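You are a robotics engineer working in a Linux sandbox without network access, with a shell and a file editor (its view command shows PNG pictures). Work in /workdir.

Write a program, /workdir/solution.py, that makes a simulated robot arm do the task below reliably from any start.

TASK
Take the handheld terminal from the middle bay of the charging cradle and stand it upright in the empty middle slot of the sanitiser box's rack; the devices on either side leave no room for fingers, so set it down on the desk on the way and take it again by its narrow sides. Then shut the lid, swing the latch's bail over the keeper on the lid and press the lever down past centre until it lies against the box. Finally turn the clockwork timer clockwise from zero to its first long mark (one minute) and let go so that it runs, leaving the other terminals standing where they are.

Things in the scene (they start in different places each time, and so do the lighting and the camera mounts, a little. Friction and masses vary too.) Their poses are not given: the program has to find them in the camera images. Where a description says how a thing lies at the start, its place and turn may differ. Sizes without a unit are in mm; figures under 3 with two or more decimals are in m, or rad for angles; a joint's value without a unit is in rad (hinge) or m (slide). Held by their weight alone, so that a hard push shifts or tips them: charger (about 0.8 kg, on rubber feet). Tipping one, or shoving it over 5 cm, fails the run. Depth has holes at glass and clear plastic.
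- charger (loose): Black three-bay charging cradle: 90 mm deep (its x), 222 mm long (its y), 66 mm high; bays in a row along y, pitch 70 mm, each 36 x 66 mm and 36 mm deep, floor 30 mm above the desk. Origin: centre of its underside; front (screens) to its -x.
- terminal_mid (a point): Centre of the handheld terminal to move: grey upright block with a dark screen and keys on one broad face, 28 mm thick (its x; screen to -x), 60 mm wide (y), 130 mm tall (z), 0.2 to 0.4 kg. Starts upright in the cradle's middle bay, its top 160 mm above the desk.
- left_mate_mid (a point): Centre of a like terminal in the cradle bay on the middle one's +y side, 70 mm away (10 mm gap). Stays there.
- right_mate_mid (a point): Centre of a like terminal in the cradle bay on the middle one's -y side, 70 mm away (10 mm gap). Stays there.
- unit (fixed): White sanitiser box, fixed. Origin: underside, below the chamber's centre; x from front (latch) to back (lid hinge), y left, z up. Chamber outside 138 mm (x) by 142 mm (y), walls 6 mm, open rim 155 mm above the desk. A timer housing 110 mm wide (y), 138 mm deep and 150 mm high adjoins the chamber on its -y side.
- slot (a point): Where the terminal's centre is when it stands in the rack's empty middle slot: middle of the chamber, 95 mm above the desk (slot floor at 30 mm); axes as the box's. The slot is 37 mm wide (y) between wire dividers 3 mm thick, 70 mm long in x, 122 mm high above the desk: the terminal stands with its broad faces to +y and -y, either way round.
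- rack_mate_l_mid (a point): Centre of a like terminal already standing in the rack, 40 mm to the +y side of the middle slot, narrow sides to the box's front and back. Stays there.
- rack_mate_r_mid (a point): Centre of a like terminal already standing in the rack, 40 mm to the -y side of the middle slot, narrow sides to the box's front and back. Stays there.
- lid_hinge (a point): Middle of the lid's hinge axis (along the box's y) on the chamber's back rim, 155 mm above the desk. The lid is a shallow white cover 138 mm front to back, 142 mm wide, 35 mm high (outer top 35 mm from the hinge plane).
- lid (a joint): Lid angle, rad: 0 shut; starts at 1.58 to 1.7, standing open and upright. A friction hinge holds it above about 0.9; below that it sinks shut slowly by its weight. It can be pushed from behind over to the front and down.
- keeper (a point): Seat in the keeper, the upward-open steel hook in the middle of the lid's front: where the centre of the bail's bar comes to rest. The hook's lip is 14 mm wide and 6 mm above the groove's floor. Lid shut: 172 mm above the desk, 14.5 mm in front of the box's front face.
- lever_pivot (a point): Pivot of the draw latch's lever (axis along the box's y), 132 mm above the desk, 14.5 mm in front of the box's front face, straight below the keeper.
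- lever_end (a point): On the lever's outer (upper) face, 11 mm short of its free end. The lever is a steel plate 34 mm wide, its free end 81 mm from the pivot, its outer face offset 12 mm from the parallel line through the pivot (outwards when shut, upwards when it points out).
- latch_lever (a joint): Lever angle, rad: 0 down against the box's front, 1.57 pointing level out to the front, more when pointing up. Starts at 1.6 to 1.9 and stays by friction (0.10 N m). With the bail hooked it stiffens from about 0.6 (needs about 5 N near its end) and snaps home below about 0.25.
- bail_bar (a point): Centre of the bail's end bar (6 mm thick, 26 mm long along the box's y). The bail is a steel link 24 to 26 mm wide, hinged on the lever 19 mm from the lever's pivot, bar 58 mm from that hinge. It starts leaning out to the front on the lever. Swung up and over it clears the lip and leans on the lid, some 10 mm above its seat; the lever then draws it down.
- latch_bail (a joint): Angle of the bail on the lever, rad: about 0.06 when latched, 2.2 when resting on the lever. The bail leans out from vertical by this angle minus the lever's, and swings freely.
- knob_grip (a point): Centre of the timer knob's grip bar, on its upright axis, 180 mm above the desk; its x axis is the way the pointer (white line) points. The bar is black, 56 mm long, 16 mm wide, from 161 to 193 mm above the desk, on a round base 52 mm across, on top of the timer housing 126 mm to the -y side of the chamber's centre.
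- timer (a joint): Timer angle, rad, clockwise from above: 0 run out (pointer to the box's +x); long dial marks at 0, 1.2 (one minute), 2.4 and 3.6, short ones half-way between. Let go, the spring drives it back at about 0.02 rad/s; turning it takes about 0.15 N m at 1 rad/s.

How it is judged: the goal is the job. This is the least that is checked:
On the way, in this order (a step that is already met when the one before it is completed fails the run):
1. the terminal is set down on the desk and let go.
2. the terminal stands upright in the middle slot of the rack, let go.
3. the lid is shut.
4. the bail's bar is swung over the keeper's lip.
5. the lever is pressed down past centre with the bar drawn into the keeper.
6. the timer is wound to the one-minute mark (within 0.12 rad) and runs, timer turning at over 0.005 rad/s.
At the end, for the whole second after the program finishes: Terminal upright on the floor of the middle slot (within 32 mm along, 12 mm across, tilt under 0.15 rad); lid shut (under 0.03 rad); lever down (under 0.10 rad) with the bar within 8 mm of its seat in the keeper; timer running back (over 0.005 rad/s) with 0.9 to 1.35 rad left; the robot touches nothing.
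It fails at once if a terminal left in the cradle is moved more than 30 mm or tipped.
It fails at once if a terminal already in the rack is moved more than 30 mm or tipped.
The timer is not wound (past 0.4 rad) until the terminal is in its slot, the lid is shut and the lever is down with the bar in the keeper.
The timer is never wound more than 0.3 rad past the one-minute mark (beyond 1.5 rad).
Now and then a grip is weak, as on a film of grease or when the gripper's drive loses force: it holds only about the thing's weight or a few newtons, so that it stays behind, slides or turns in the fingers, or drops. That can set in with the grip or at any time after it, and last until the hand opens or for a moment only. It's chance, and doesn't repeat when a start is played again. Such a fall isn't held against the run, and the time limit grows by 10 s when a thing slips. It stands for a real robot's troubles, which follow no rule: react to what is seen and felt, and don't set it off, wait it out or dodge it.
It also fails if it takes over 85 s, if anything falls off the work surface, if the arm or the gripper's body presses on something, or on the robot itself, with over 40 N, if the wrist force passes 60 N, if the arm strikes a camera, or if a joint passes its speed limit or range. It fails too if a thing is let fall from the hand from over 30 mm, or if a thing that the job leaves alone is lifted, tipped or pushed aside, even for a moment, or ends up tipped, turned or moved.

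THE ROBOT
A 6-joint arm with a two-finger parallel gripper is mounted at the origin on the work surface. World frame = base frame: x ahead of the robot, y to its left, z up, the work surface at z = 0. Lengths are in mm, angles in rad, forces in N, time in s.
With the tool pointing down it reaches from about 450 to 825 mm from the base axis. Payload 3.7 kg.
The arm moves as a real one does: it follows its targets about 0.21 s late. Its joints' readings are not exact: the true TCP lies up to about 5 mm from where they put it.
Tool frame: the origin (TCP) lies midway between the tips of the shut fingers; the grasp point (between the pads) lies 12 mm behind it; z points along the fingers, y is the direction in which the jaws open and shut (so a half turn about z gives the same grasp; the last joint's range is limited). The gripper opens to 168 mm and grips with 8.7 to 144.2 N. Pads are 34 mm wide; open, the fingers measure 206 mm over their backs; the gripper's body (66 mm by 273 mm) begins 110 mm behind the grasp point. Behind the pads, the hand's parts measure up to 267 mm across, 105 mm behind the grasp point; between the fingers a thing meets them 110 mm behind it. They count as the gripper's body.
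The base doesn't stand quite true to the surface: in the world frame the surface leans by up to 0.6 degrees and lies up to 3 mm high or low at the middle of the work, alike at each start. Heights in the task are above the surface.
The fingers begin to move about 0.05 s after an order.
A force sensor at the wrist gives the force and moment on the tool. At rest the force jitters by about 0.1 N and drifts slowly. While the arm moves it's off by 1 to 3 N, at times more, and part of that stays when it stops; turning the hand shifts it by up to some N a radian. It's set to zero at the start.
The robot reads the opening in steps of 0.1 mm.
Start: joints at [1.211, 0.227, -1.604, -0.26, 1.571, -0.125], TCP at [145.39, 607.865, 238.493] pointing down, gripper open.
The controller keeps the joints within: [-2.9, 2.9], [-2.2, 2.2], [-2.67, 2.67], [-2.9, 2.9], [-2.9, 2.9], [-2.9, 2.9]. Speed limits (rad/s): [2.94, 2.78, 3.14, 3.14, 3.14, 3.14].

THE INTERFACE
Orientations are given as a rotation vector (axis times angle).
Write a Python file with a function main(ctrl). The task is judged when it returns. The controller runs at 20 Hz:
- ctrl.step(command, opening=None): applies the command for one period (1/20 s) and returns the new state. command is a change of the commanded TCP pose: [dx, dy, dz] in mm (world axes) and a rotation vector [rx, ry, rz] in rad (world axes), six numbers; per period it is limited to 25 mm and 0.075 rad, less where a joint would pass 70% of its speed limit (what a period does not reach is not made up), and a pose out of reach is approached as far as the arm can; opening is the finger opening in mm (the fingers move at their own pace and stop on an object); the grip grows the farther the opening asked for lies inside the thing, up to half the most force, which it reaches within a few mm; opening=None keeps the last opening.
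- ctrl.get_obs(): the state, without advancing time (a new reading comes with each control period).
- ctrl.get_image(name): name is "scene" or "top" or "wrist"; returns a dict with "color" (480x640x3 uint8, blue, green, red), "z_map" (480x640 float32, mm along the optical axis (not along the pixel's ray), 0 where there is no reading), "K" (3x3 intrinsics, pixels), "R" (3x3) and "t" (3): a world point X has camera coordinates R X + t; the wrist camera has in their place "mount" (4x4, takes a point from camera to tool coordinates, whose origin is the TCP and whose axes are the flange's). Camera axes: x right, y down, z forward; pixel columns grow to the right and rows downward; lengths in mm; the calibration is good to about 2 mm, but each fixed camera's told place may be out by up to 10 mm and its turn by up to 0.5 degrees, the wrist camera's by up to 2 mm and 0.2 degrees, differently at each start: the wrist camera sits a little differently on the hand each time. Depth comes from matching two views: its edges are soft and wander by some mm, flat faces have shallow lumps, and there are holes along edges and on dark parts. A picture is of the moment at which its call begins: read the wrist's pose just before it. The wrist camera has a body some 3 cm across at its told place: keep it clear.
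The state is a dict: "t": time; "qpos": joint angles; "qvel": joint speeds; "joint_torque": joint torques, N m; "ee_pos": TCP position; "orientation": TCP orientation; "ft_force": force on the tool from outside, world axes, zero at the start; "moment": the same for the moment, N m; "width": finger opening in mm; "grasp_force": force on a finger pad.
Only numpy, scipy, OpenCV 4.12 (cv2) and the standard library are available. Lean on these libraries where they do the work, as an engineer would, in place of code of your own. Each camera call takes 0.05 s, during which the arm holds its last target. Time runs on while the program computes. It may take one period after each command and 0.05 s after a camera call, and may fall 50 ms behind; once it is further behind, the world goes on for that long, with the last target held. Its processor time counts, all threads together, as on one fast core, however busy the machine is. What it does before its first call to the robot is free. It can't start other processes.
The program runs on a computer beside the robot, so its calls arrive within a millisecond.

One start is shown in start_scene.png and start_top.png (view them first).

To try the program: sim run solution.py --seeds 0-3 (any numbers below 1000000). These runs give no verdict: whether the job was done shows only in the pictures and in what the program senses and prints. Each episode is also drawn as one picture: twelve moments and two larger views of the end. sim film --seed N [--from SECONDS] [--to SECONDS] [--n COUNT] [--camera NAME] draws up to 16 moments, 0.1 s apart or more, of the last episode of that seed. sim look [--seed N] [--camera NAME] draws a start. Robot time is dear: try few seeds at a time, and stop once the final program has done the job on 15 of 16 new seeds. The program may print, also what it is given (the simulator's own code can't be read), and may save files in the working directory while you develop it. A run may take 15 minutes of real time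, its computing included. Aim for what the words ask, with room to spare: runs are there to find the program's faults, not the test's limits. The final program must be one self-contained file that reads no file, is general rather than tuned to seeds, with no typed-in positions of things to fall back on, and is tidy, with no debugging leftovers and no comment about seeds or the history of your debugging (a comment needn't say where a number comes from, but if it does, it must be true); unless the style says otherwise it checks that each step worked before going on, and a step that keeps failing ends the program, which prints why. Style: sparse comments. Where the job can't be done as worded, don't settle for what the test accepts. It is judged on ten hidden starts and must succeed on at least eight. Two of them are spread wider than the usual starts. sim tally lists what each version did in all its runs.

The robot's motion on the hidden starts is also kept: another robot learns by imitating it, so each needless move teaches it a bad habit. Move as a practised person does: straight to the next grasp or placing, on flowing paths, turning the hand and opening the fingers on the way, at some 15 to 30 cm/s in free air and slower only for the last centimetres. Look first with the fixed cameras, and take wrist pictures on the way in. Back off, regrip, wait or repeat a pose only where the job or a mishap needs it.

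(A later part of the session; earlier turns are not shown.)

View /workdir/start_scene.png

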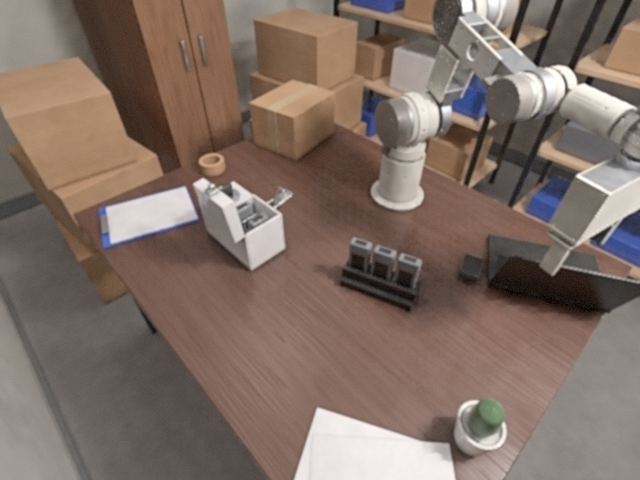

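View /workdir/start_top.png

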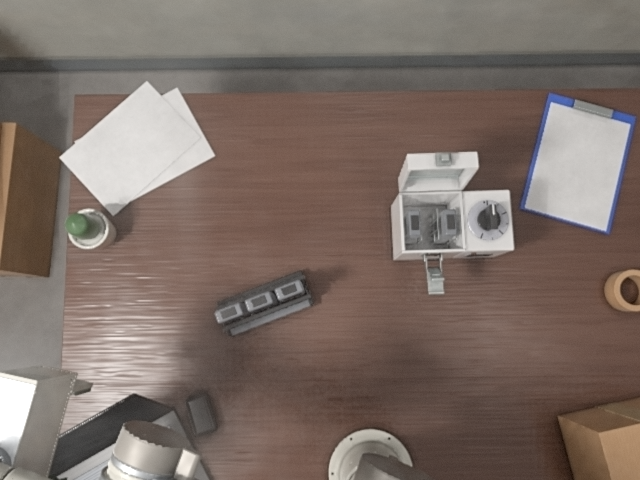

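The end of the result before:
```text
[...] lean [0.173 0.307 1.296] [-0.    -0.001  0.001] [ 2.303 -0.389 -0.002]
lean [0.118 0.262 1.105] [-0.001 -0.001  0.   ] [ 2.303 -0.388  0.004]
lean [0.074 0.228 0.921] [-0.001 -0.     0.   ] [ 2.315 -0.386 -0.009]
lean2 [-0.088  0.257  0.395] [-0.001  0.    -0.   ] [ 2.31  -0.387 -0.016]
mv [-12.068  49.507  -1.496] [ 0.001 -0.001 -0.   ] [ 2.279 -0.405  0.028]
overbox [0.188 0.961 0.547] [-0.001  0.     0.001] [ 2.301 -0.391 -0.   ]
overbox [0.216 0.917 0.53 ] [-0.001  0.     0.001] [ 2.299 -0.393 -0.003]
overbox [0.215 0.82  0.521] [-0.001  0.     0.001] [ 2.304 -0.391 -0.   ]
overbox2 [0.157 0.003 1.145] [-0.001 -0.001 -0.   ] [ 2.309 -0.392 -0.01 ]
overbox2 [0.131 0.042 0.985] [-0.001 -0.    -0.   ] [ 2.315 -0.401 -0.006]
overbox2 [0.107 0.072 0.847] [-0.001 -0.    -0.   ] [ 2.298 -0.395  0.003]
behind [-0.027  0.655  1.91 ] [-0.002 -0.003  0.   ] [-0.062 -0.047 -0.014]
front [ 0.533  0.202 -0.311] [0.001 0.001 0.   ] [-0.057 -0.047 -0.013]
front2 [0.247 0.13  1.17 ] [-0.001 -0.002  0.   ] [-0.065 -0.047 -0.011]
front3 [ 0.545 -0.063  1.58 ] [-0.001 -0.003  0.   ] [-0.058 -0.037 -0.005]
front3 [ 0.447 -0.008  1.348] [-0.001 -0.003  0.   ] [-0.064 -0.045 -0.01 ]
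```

```bash
cd /workdir; cat > v3.py <<'E'
import pickle,cv2,numpy as np
log,pics=pickle.load(open('data/p1.pkl','rb'))
W={t:(o,im) for t,n,o,im in pics if n=='wrist'}
def tool(im):
    K=im['K'];z=im['z_map'];v,u=np.indices(z.shape)
    P=np.stack([(u-K[0,2])/K[0,0]*z,(v-K[1,2])/K[1,1]*z,z],-1)
    return P@im['mount'][:3,:3].T+im['mount'][:3,3]
o,im=W['mid'];X=tool(im);ok=(im['z_map']>0)&(X[...,2]<10)
c=np.full((800,1800,3),255,'u1')
for k in range(-200,201,10):
    col=(200,200,200) if k%50 else (120,120,120)
    cv2.line(c,(300+4*k,0),(300+4*k,800),col,1) if abs(k)<=70 else 0
    cv2.line(c,(1200+4*k,0),(1200+4*k,800),col,1) if abs(k)<=140 else 0
    cv2.line(c,(0,750+4*k),(1800,750+4*k),col,1)
P=X[ok]
for a,off in((0,300),(1,1200)):
    u=(off+4*P[:,a]).astype(int).clip(0,1799);v=(750+4*P[:,2]).astype(int).clip(0,799);c[v,u]=(0,0,200)
z=cv2.resize(W['mid'][1]['color'][255:405,180:540],None,fx=5,fy=5,interpolation=cv2.INTER_CUBIC)
cv2.imwrite('a.png',np.vstack([c,z]))
cv2.imwrite('b.png',np.hstack([cv2.resize(W['cradle'][1]['color'][80:380,250:400],None,fx=4,fy=4,interpolation=cv2.INTER_CUBIC),cv2.resize(W['lean'][1]['color'][0:300,100:420],None,fx=4,fy=4,interpolation=cv2.INTER_CUBIC)]))
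np.set_printoptions(precision=1,suppress=True)
for v in range(355,480,5):print(v,X[v,150],X[v,350])
E
python3 v3.py
```

View /workdir/a.png

View /workdir/b.png

```text
355 [-206.3 -241.2  256.3] [-207.6   27.   257.9]
360 [ 100.3  -18.7 -220.5] [-215.9   27.3  258.8]
365 [  28.2  -68.9 -113.8] [-222.8   27.3  257.4]
370 [  28.1  -68.  -116.2] [-232.5   27.8  260.1]
375 [  28.9  -66.5 -119.7] [-239.7   27.9  259.1]
380 [  28.2  -66.  -121.1] [-248.5   28.2  260.2]
385 [  27.7  -65.5 -122.7] [ 100.3  -18.7 -220.5]
390 [  30.6  -62.8 -128.7] [ 100.3  -18.7 -220.5]
395 [  33.8  -60.  -134.7] [  33.4  -10.2 -134.3]
400 [  32.4  -60.2 -134.9] [  33.4  -10.3 -136.2]
405 [  33.5  -58.8 -138. ] [  31.9  -10.3 -136.2]
410 [  33.2  -58.3 -139.4] [  33.1  -10.6 -139.4]
415 [  33.1  -57.6 -141.1] [  33.6  -10.8 -141.7]
420 [  33.1  -57.  -142.7] [  33.5  -10.9 -143.2]
425 [  34.1  -55.8 -145.4] [  34.1  -11.1 -145.5]
430 [  32.9  -55.9 -145.6] [  33.3  -11.1 -146.1]
435 [  33.4  -55.  -147.7] [  33.5  -11.2 -147.7]
440 [  33.6  -54.4 -149.3] [  32.7  -11.3 -148.4]
445 [  33.3  -54.  -150.3] [  33.5  -11.5 -150.6]
450 [  33.9  -53.2 -152.3] [  33.3  -11.6 -151.7]
455 [  32.7  -53.3 -152.4] [  33.2  -11.6 -152.9]
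460 [  32.8  -52.7 -153.8] [  33.2  -11.8 -154.2]
465 [  32.7  -52.3 -154.9] [  32.5  -11.8 -154.8]
470 [  34.3  -51.  -157.7] [  32.1  -11.8 -155.6]
475 [  33.4  -51.  -158. ] [  33.9  -12.1 -158.5]
```

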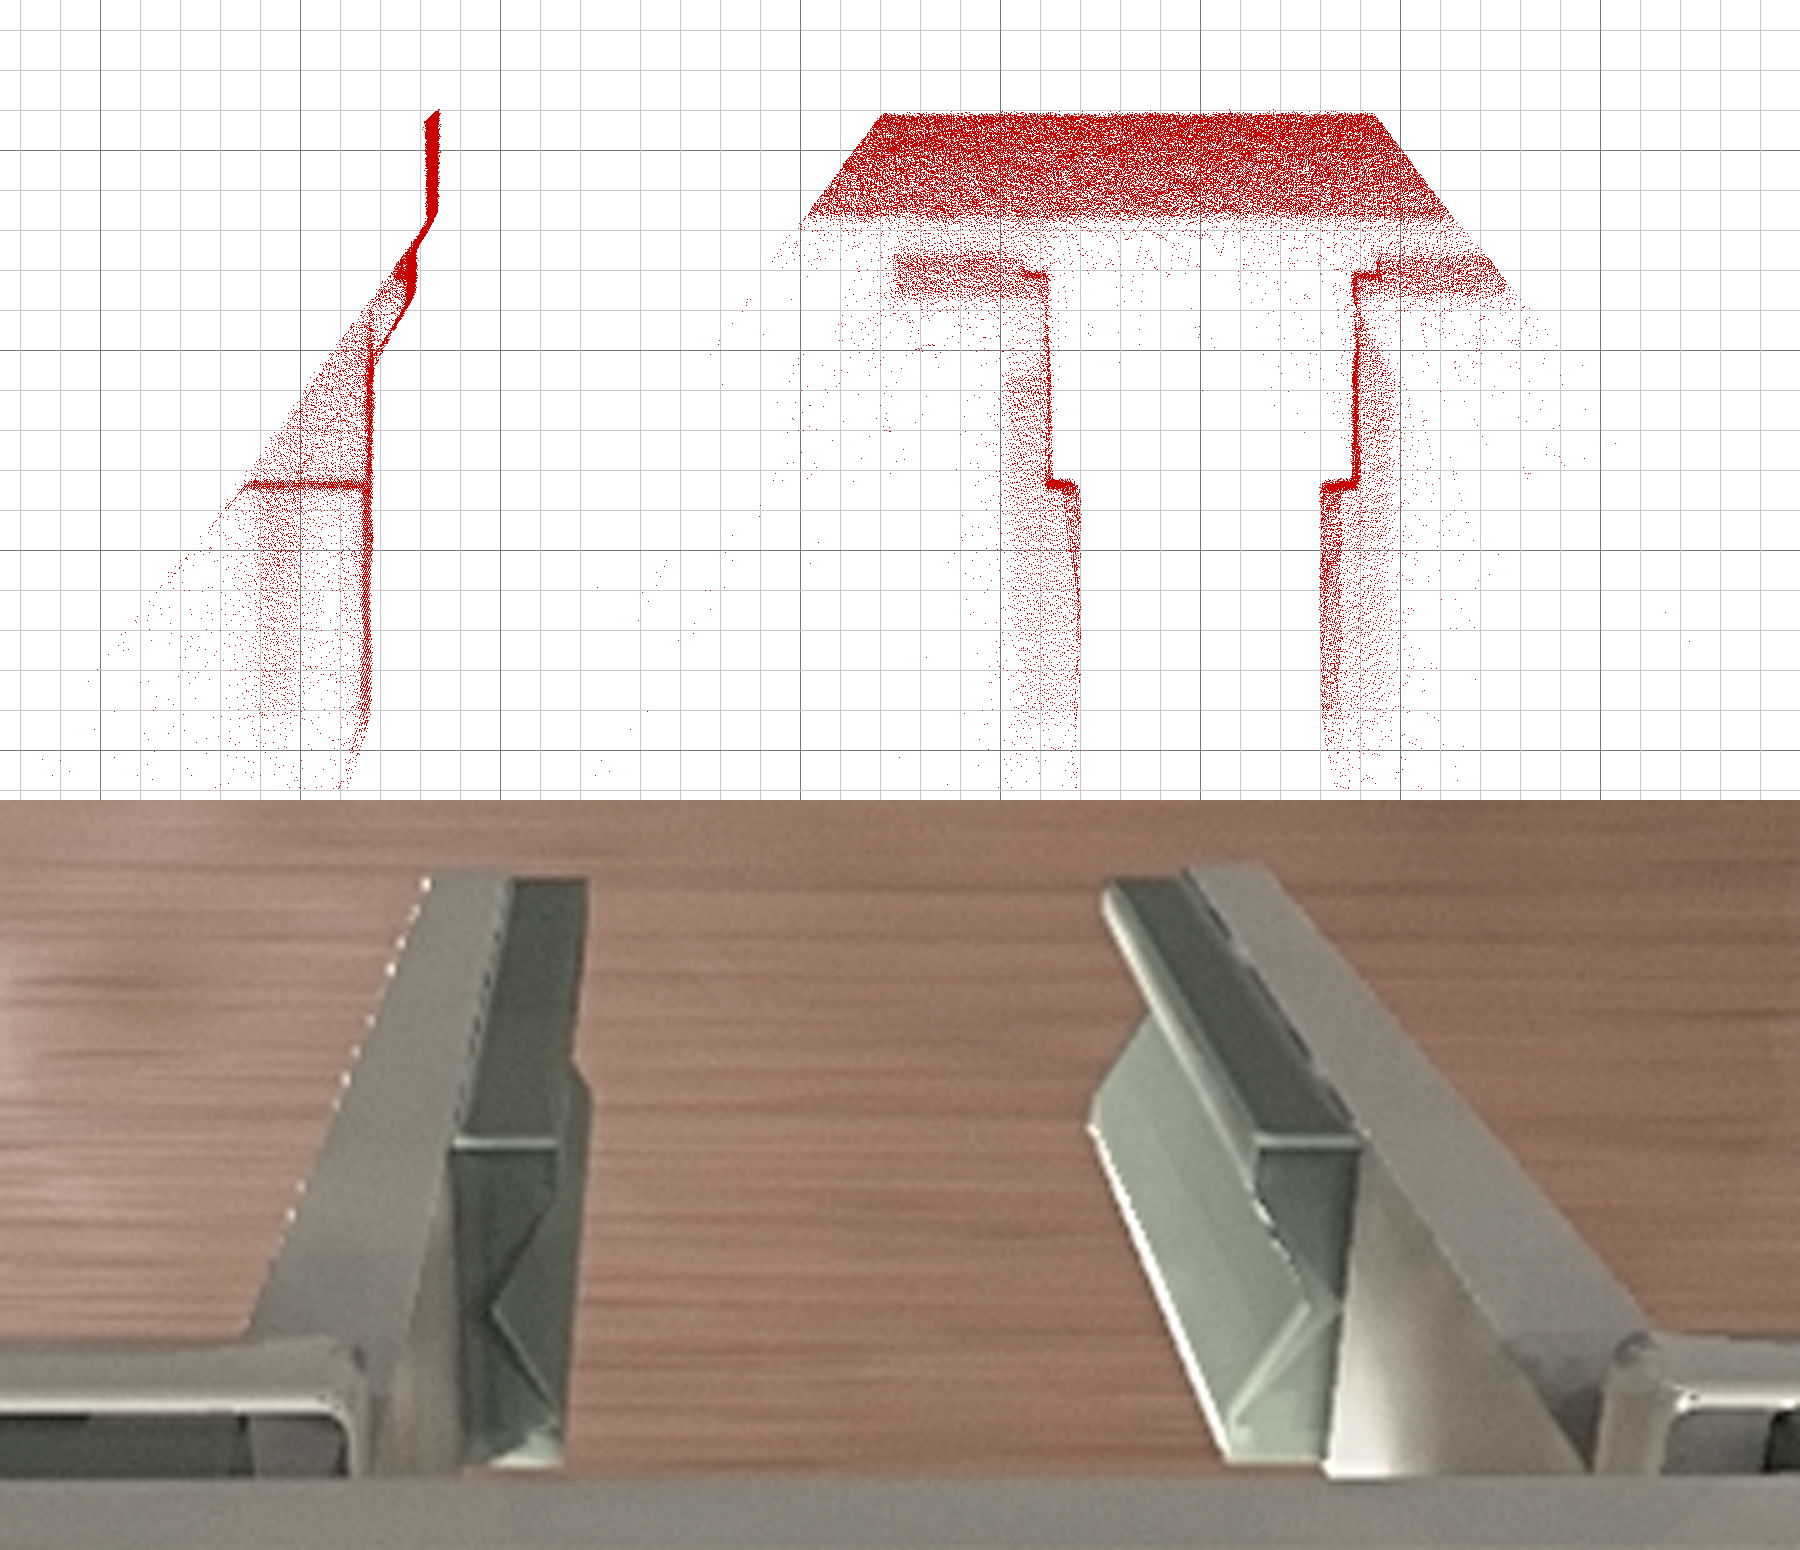

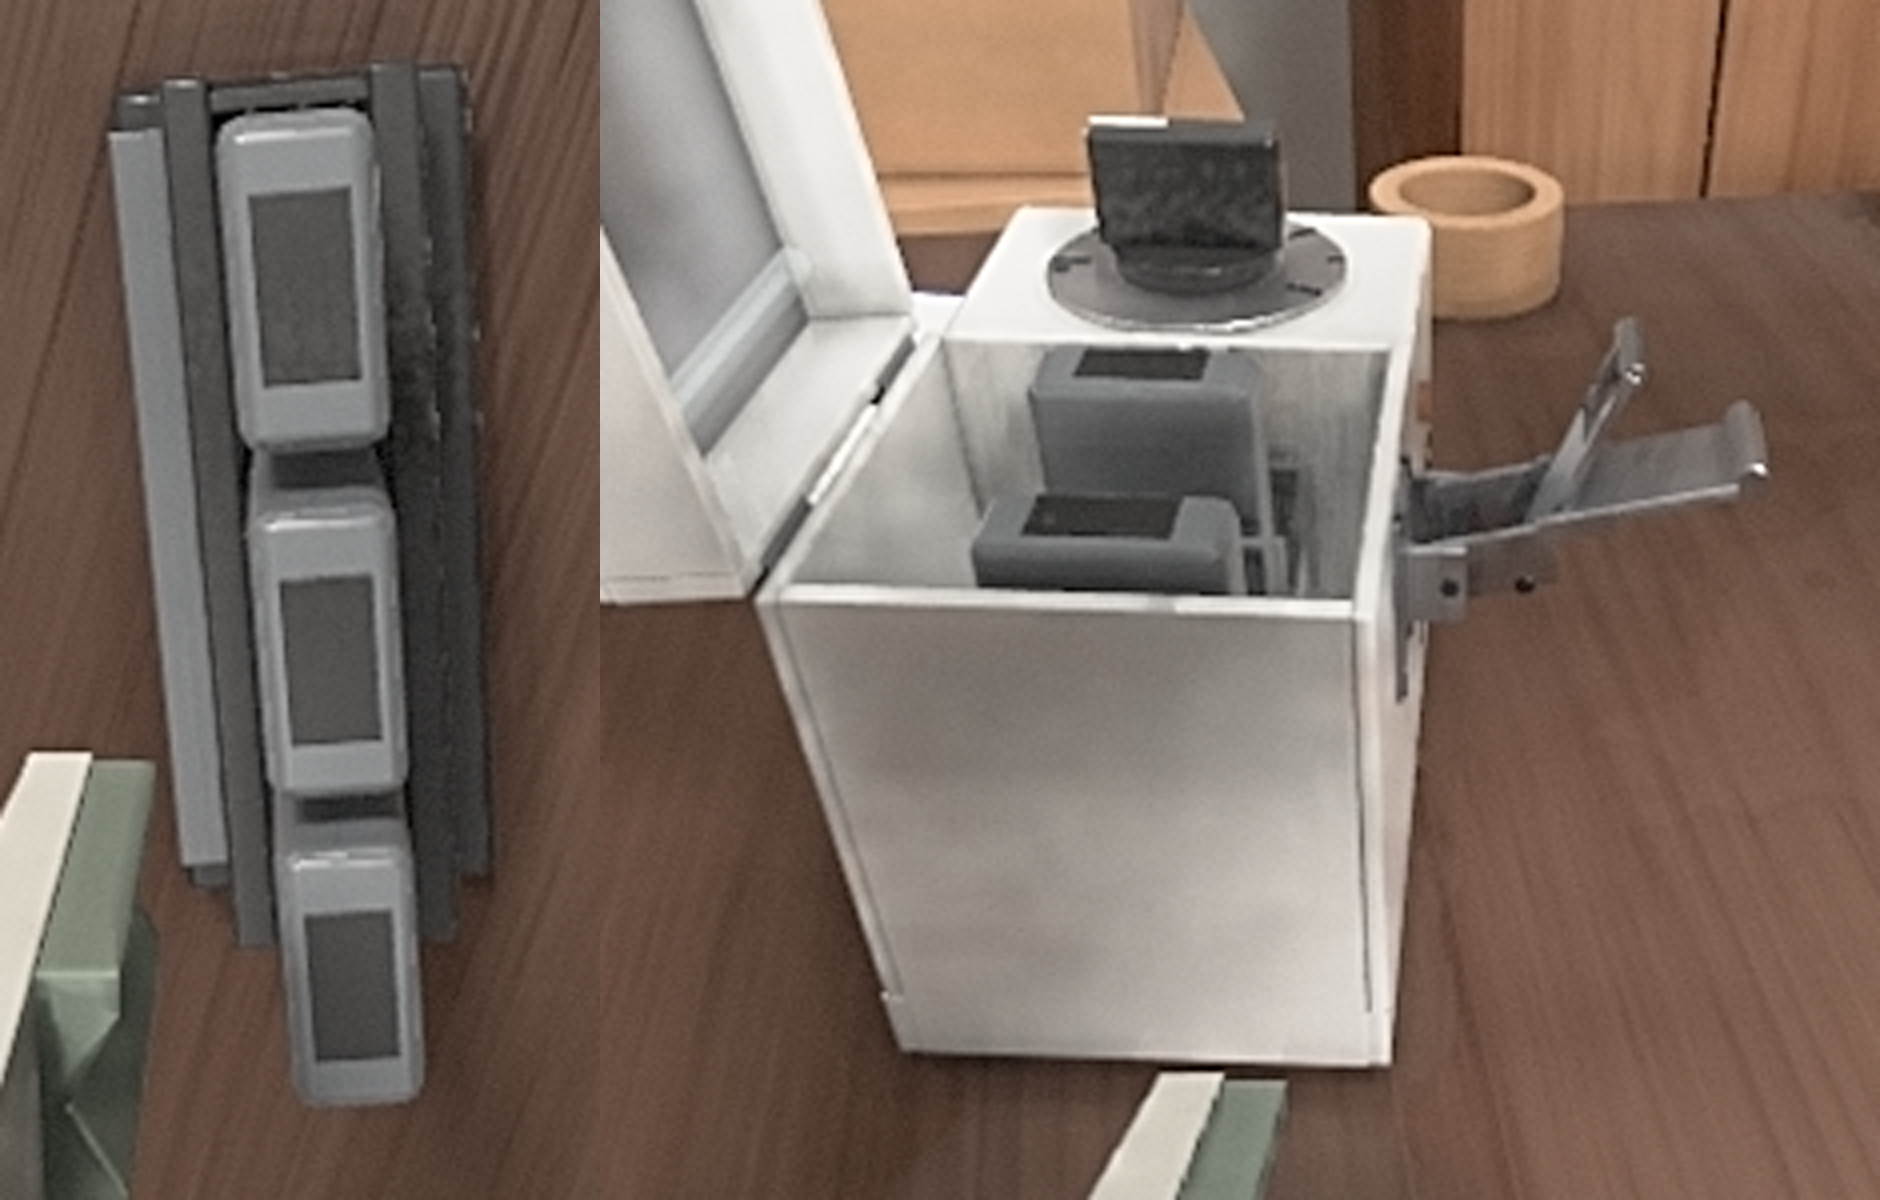

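```bash
cd /workdir; cat > v4.py <<'E'
import pickle,cv2,numpy as np
from scipy.spatial.transform import Rotation as Rot
np.set_printoptions(precision=2,suppress=True)
log,pics=pickle.load(open('data/p1.pkl','rb'))
def cam(o,im):
    T=np.eye(4);T[:3,:3]=Rot.from_rotvec(o['orientation']).as_matrix();T[:3,3]=o['ee_pos'];return T@im['mount']
def cl(o,im):
    K=im['K'];z=im['z_map'];v,u=np.indices(z.shape)
    P=np.stack([(u-K[0,2])/K[0,0]*z,(v-K[1,2])/K[1,1]*z,z],-1);T=cam(o,im)
    return P@T[:3,:3].T+T[:3,3]
L=[]
for t,n,o,im in pics:
    if n!='wrist':continue
    X=cl(o,im);ok=im['z_map']>0;P=X[ok&(abs(X[...,2])<12)&(im['z_map']<800)]
    A=np.c_[P[:,:2]-[550,0],np.ones(len(P))];k=np.ones(len(P),bool)
    for _ in range(4):
        c=np.linalg.lstsq(A[k],P[k,2],rcond=None)[0];r=P[:,2]-A@c;k=abs(r)<2.5
    h=X[...,2]-((X[...,:2]-[550,0])@c[:2]+c[2])
    hh=h[ok&(abs(h-160)<4)&(im['z_map']>230)];h2=h[ok&(abs(h-150)<4)&(im['z_map']>230)]
    print(t,c*[1000,1000,1],r[k].std(),np.median(hh) if len(hh) else 0,np.median(h2) if len(h2) else 0)
    if t=='cradle':
        # orthographic top view at 160
        T=np.linalg.inv(cam(o,im));g=np.mgrid[-120:120:.2,-30:30:.2];a=.28
        xy=np.stack([g[1]*np.cos(a)-g[0]*np.sin(a)+590,g[1]*np.sin(a)+g[0]*np.cos(a)+322],-1)
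        Q=np.dstack([xy,(xy-[550,0])@c[:2]+c[2]+np.median(hh)])@T[:3,:3].T+T[:3,3];uv=Q@im['K'].T;uv=(uv[...,:2]/uv[...,2:]).astype('f4')
        O=cv2.remap(im['color'],uv[...,0],uv[...,1],cv2.INTER_CUBIC).transpose(1,0,2).copy()
    if t in('cradle','lean','overbox2','front'):
        e=cv2.applyColorMap((np.clip((h+5)%10,0,10)*25).astype('u1'),cv2.COLORMAP_TURBO);e[~ok]=0;L.append(e)
cv2.imwrite('a.png',np.vstack([np.hstack(L[:2]),np.hstack(L[2:]),np.pad(O,((0,0),(0,80),(0,0)))]))
E
python3 v4.py
```

View /workdir/a.png

```text
mv [7.02 9.14 3.3 ] 0.9591653501927137 159.78172842431906 150.52425587074114
cradle [7.82 8.49 3.85] 0.9459954660815852 159.68315182200857 150.41730650160014
mv [ 8.88 10.24  3.66] 0.943370040692819 159.64222269918025 150.51830216208592
mid [10.19 10.47  3.91] 0.9450600972614288 159.45508367520011 151.16686141653108
lean [17.47  7.42  2.91] 0.9984466412367624 159.103371386066 150.69774417507898
lean2 [17.39  7.52  3.78] 1.1660221173608707 159.29862791667085 150.5825599127735
mv [17.88  6.99  3.5 ] 1.1898984711121985 159.30629880811787 150.39908930267694
overbox [18.99  0.45  1.2 ] 1.24986403910921 160.18614484826549 150.83891670388434
overbox2 [18.03  6.21  2.72] 1.1260515735897698 159.46309668732582 150.2121852486992
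behind [11.1   8.56  5.29] 1.0447155158811487 159.58309131991933 150.42376390811484
front [11.44  8.26  5.18] 1.0517026003529915 159.41578679874695 150.58092821905456
front2 [11.43  8.35  4.64] 0.9033183664384177 159.51763720182848 150.66432343006068
front3 [11.5   8.03  3.86] 0.7662434866797464 0 0
```

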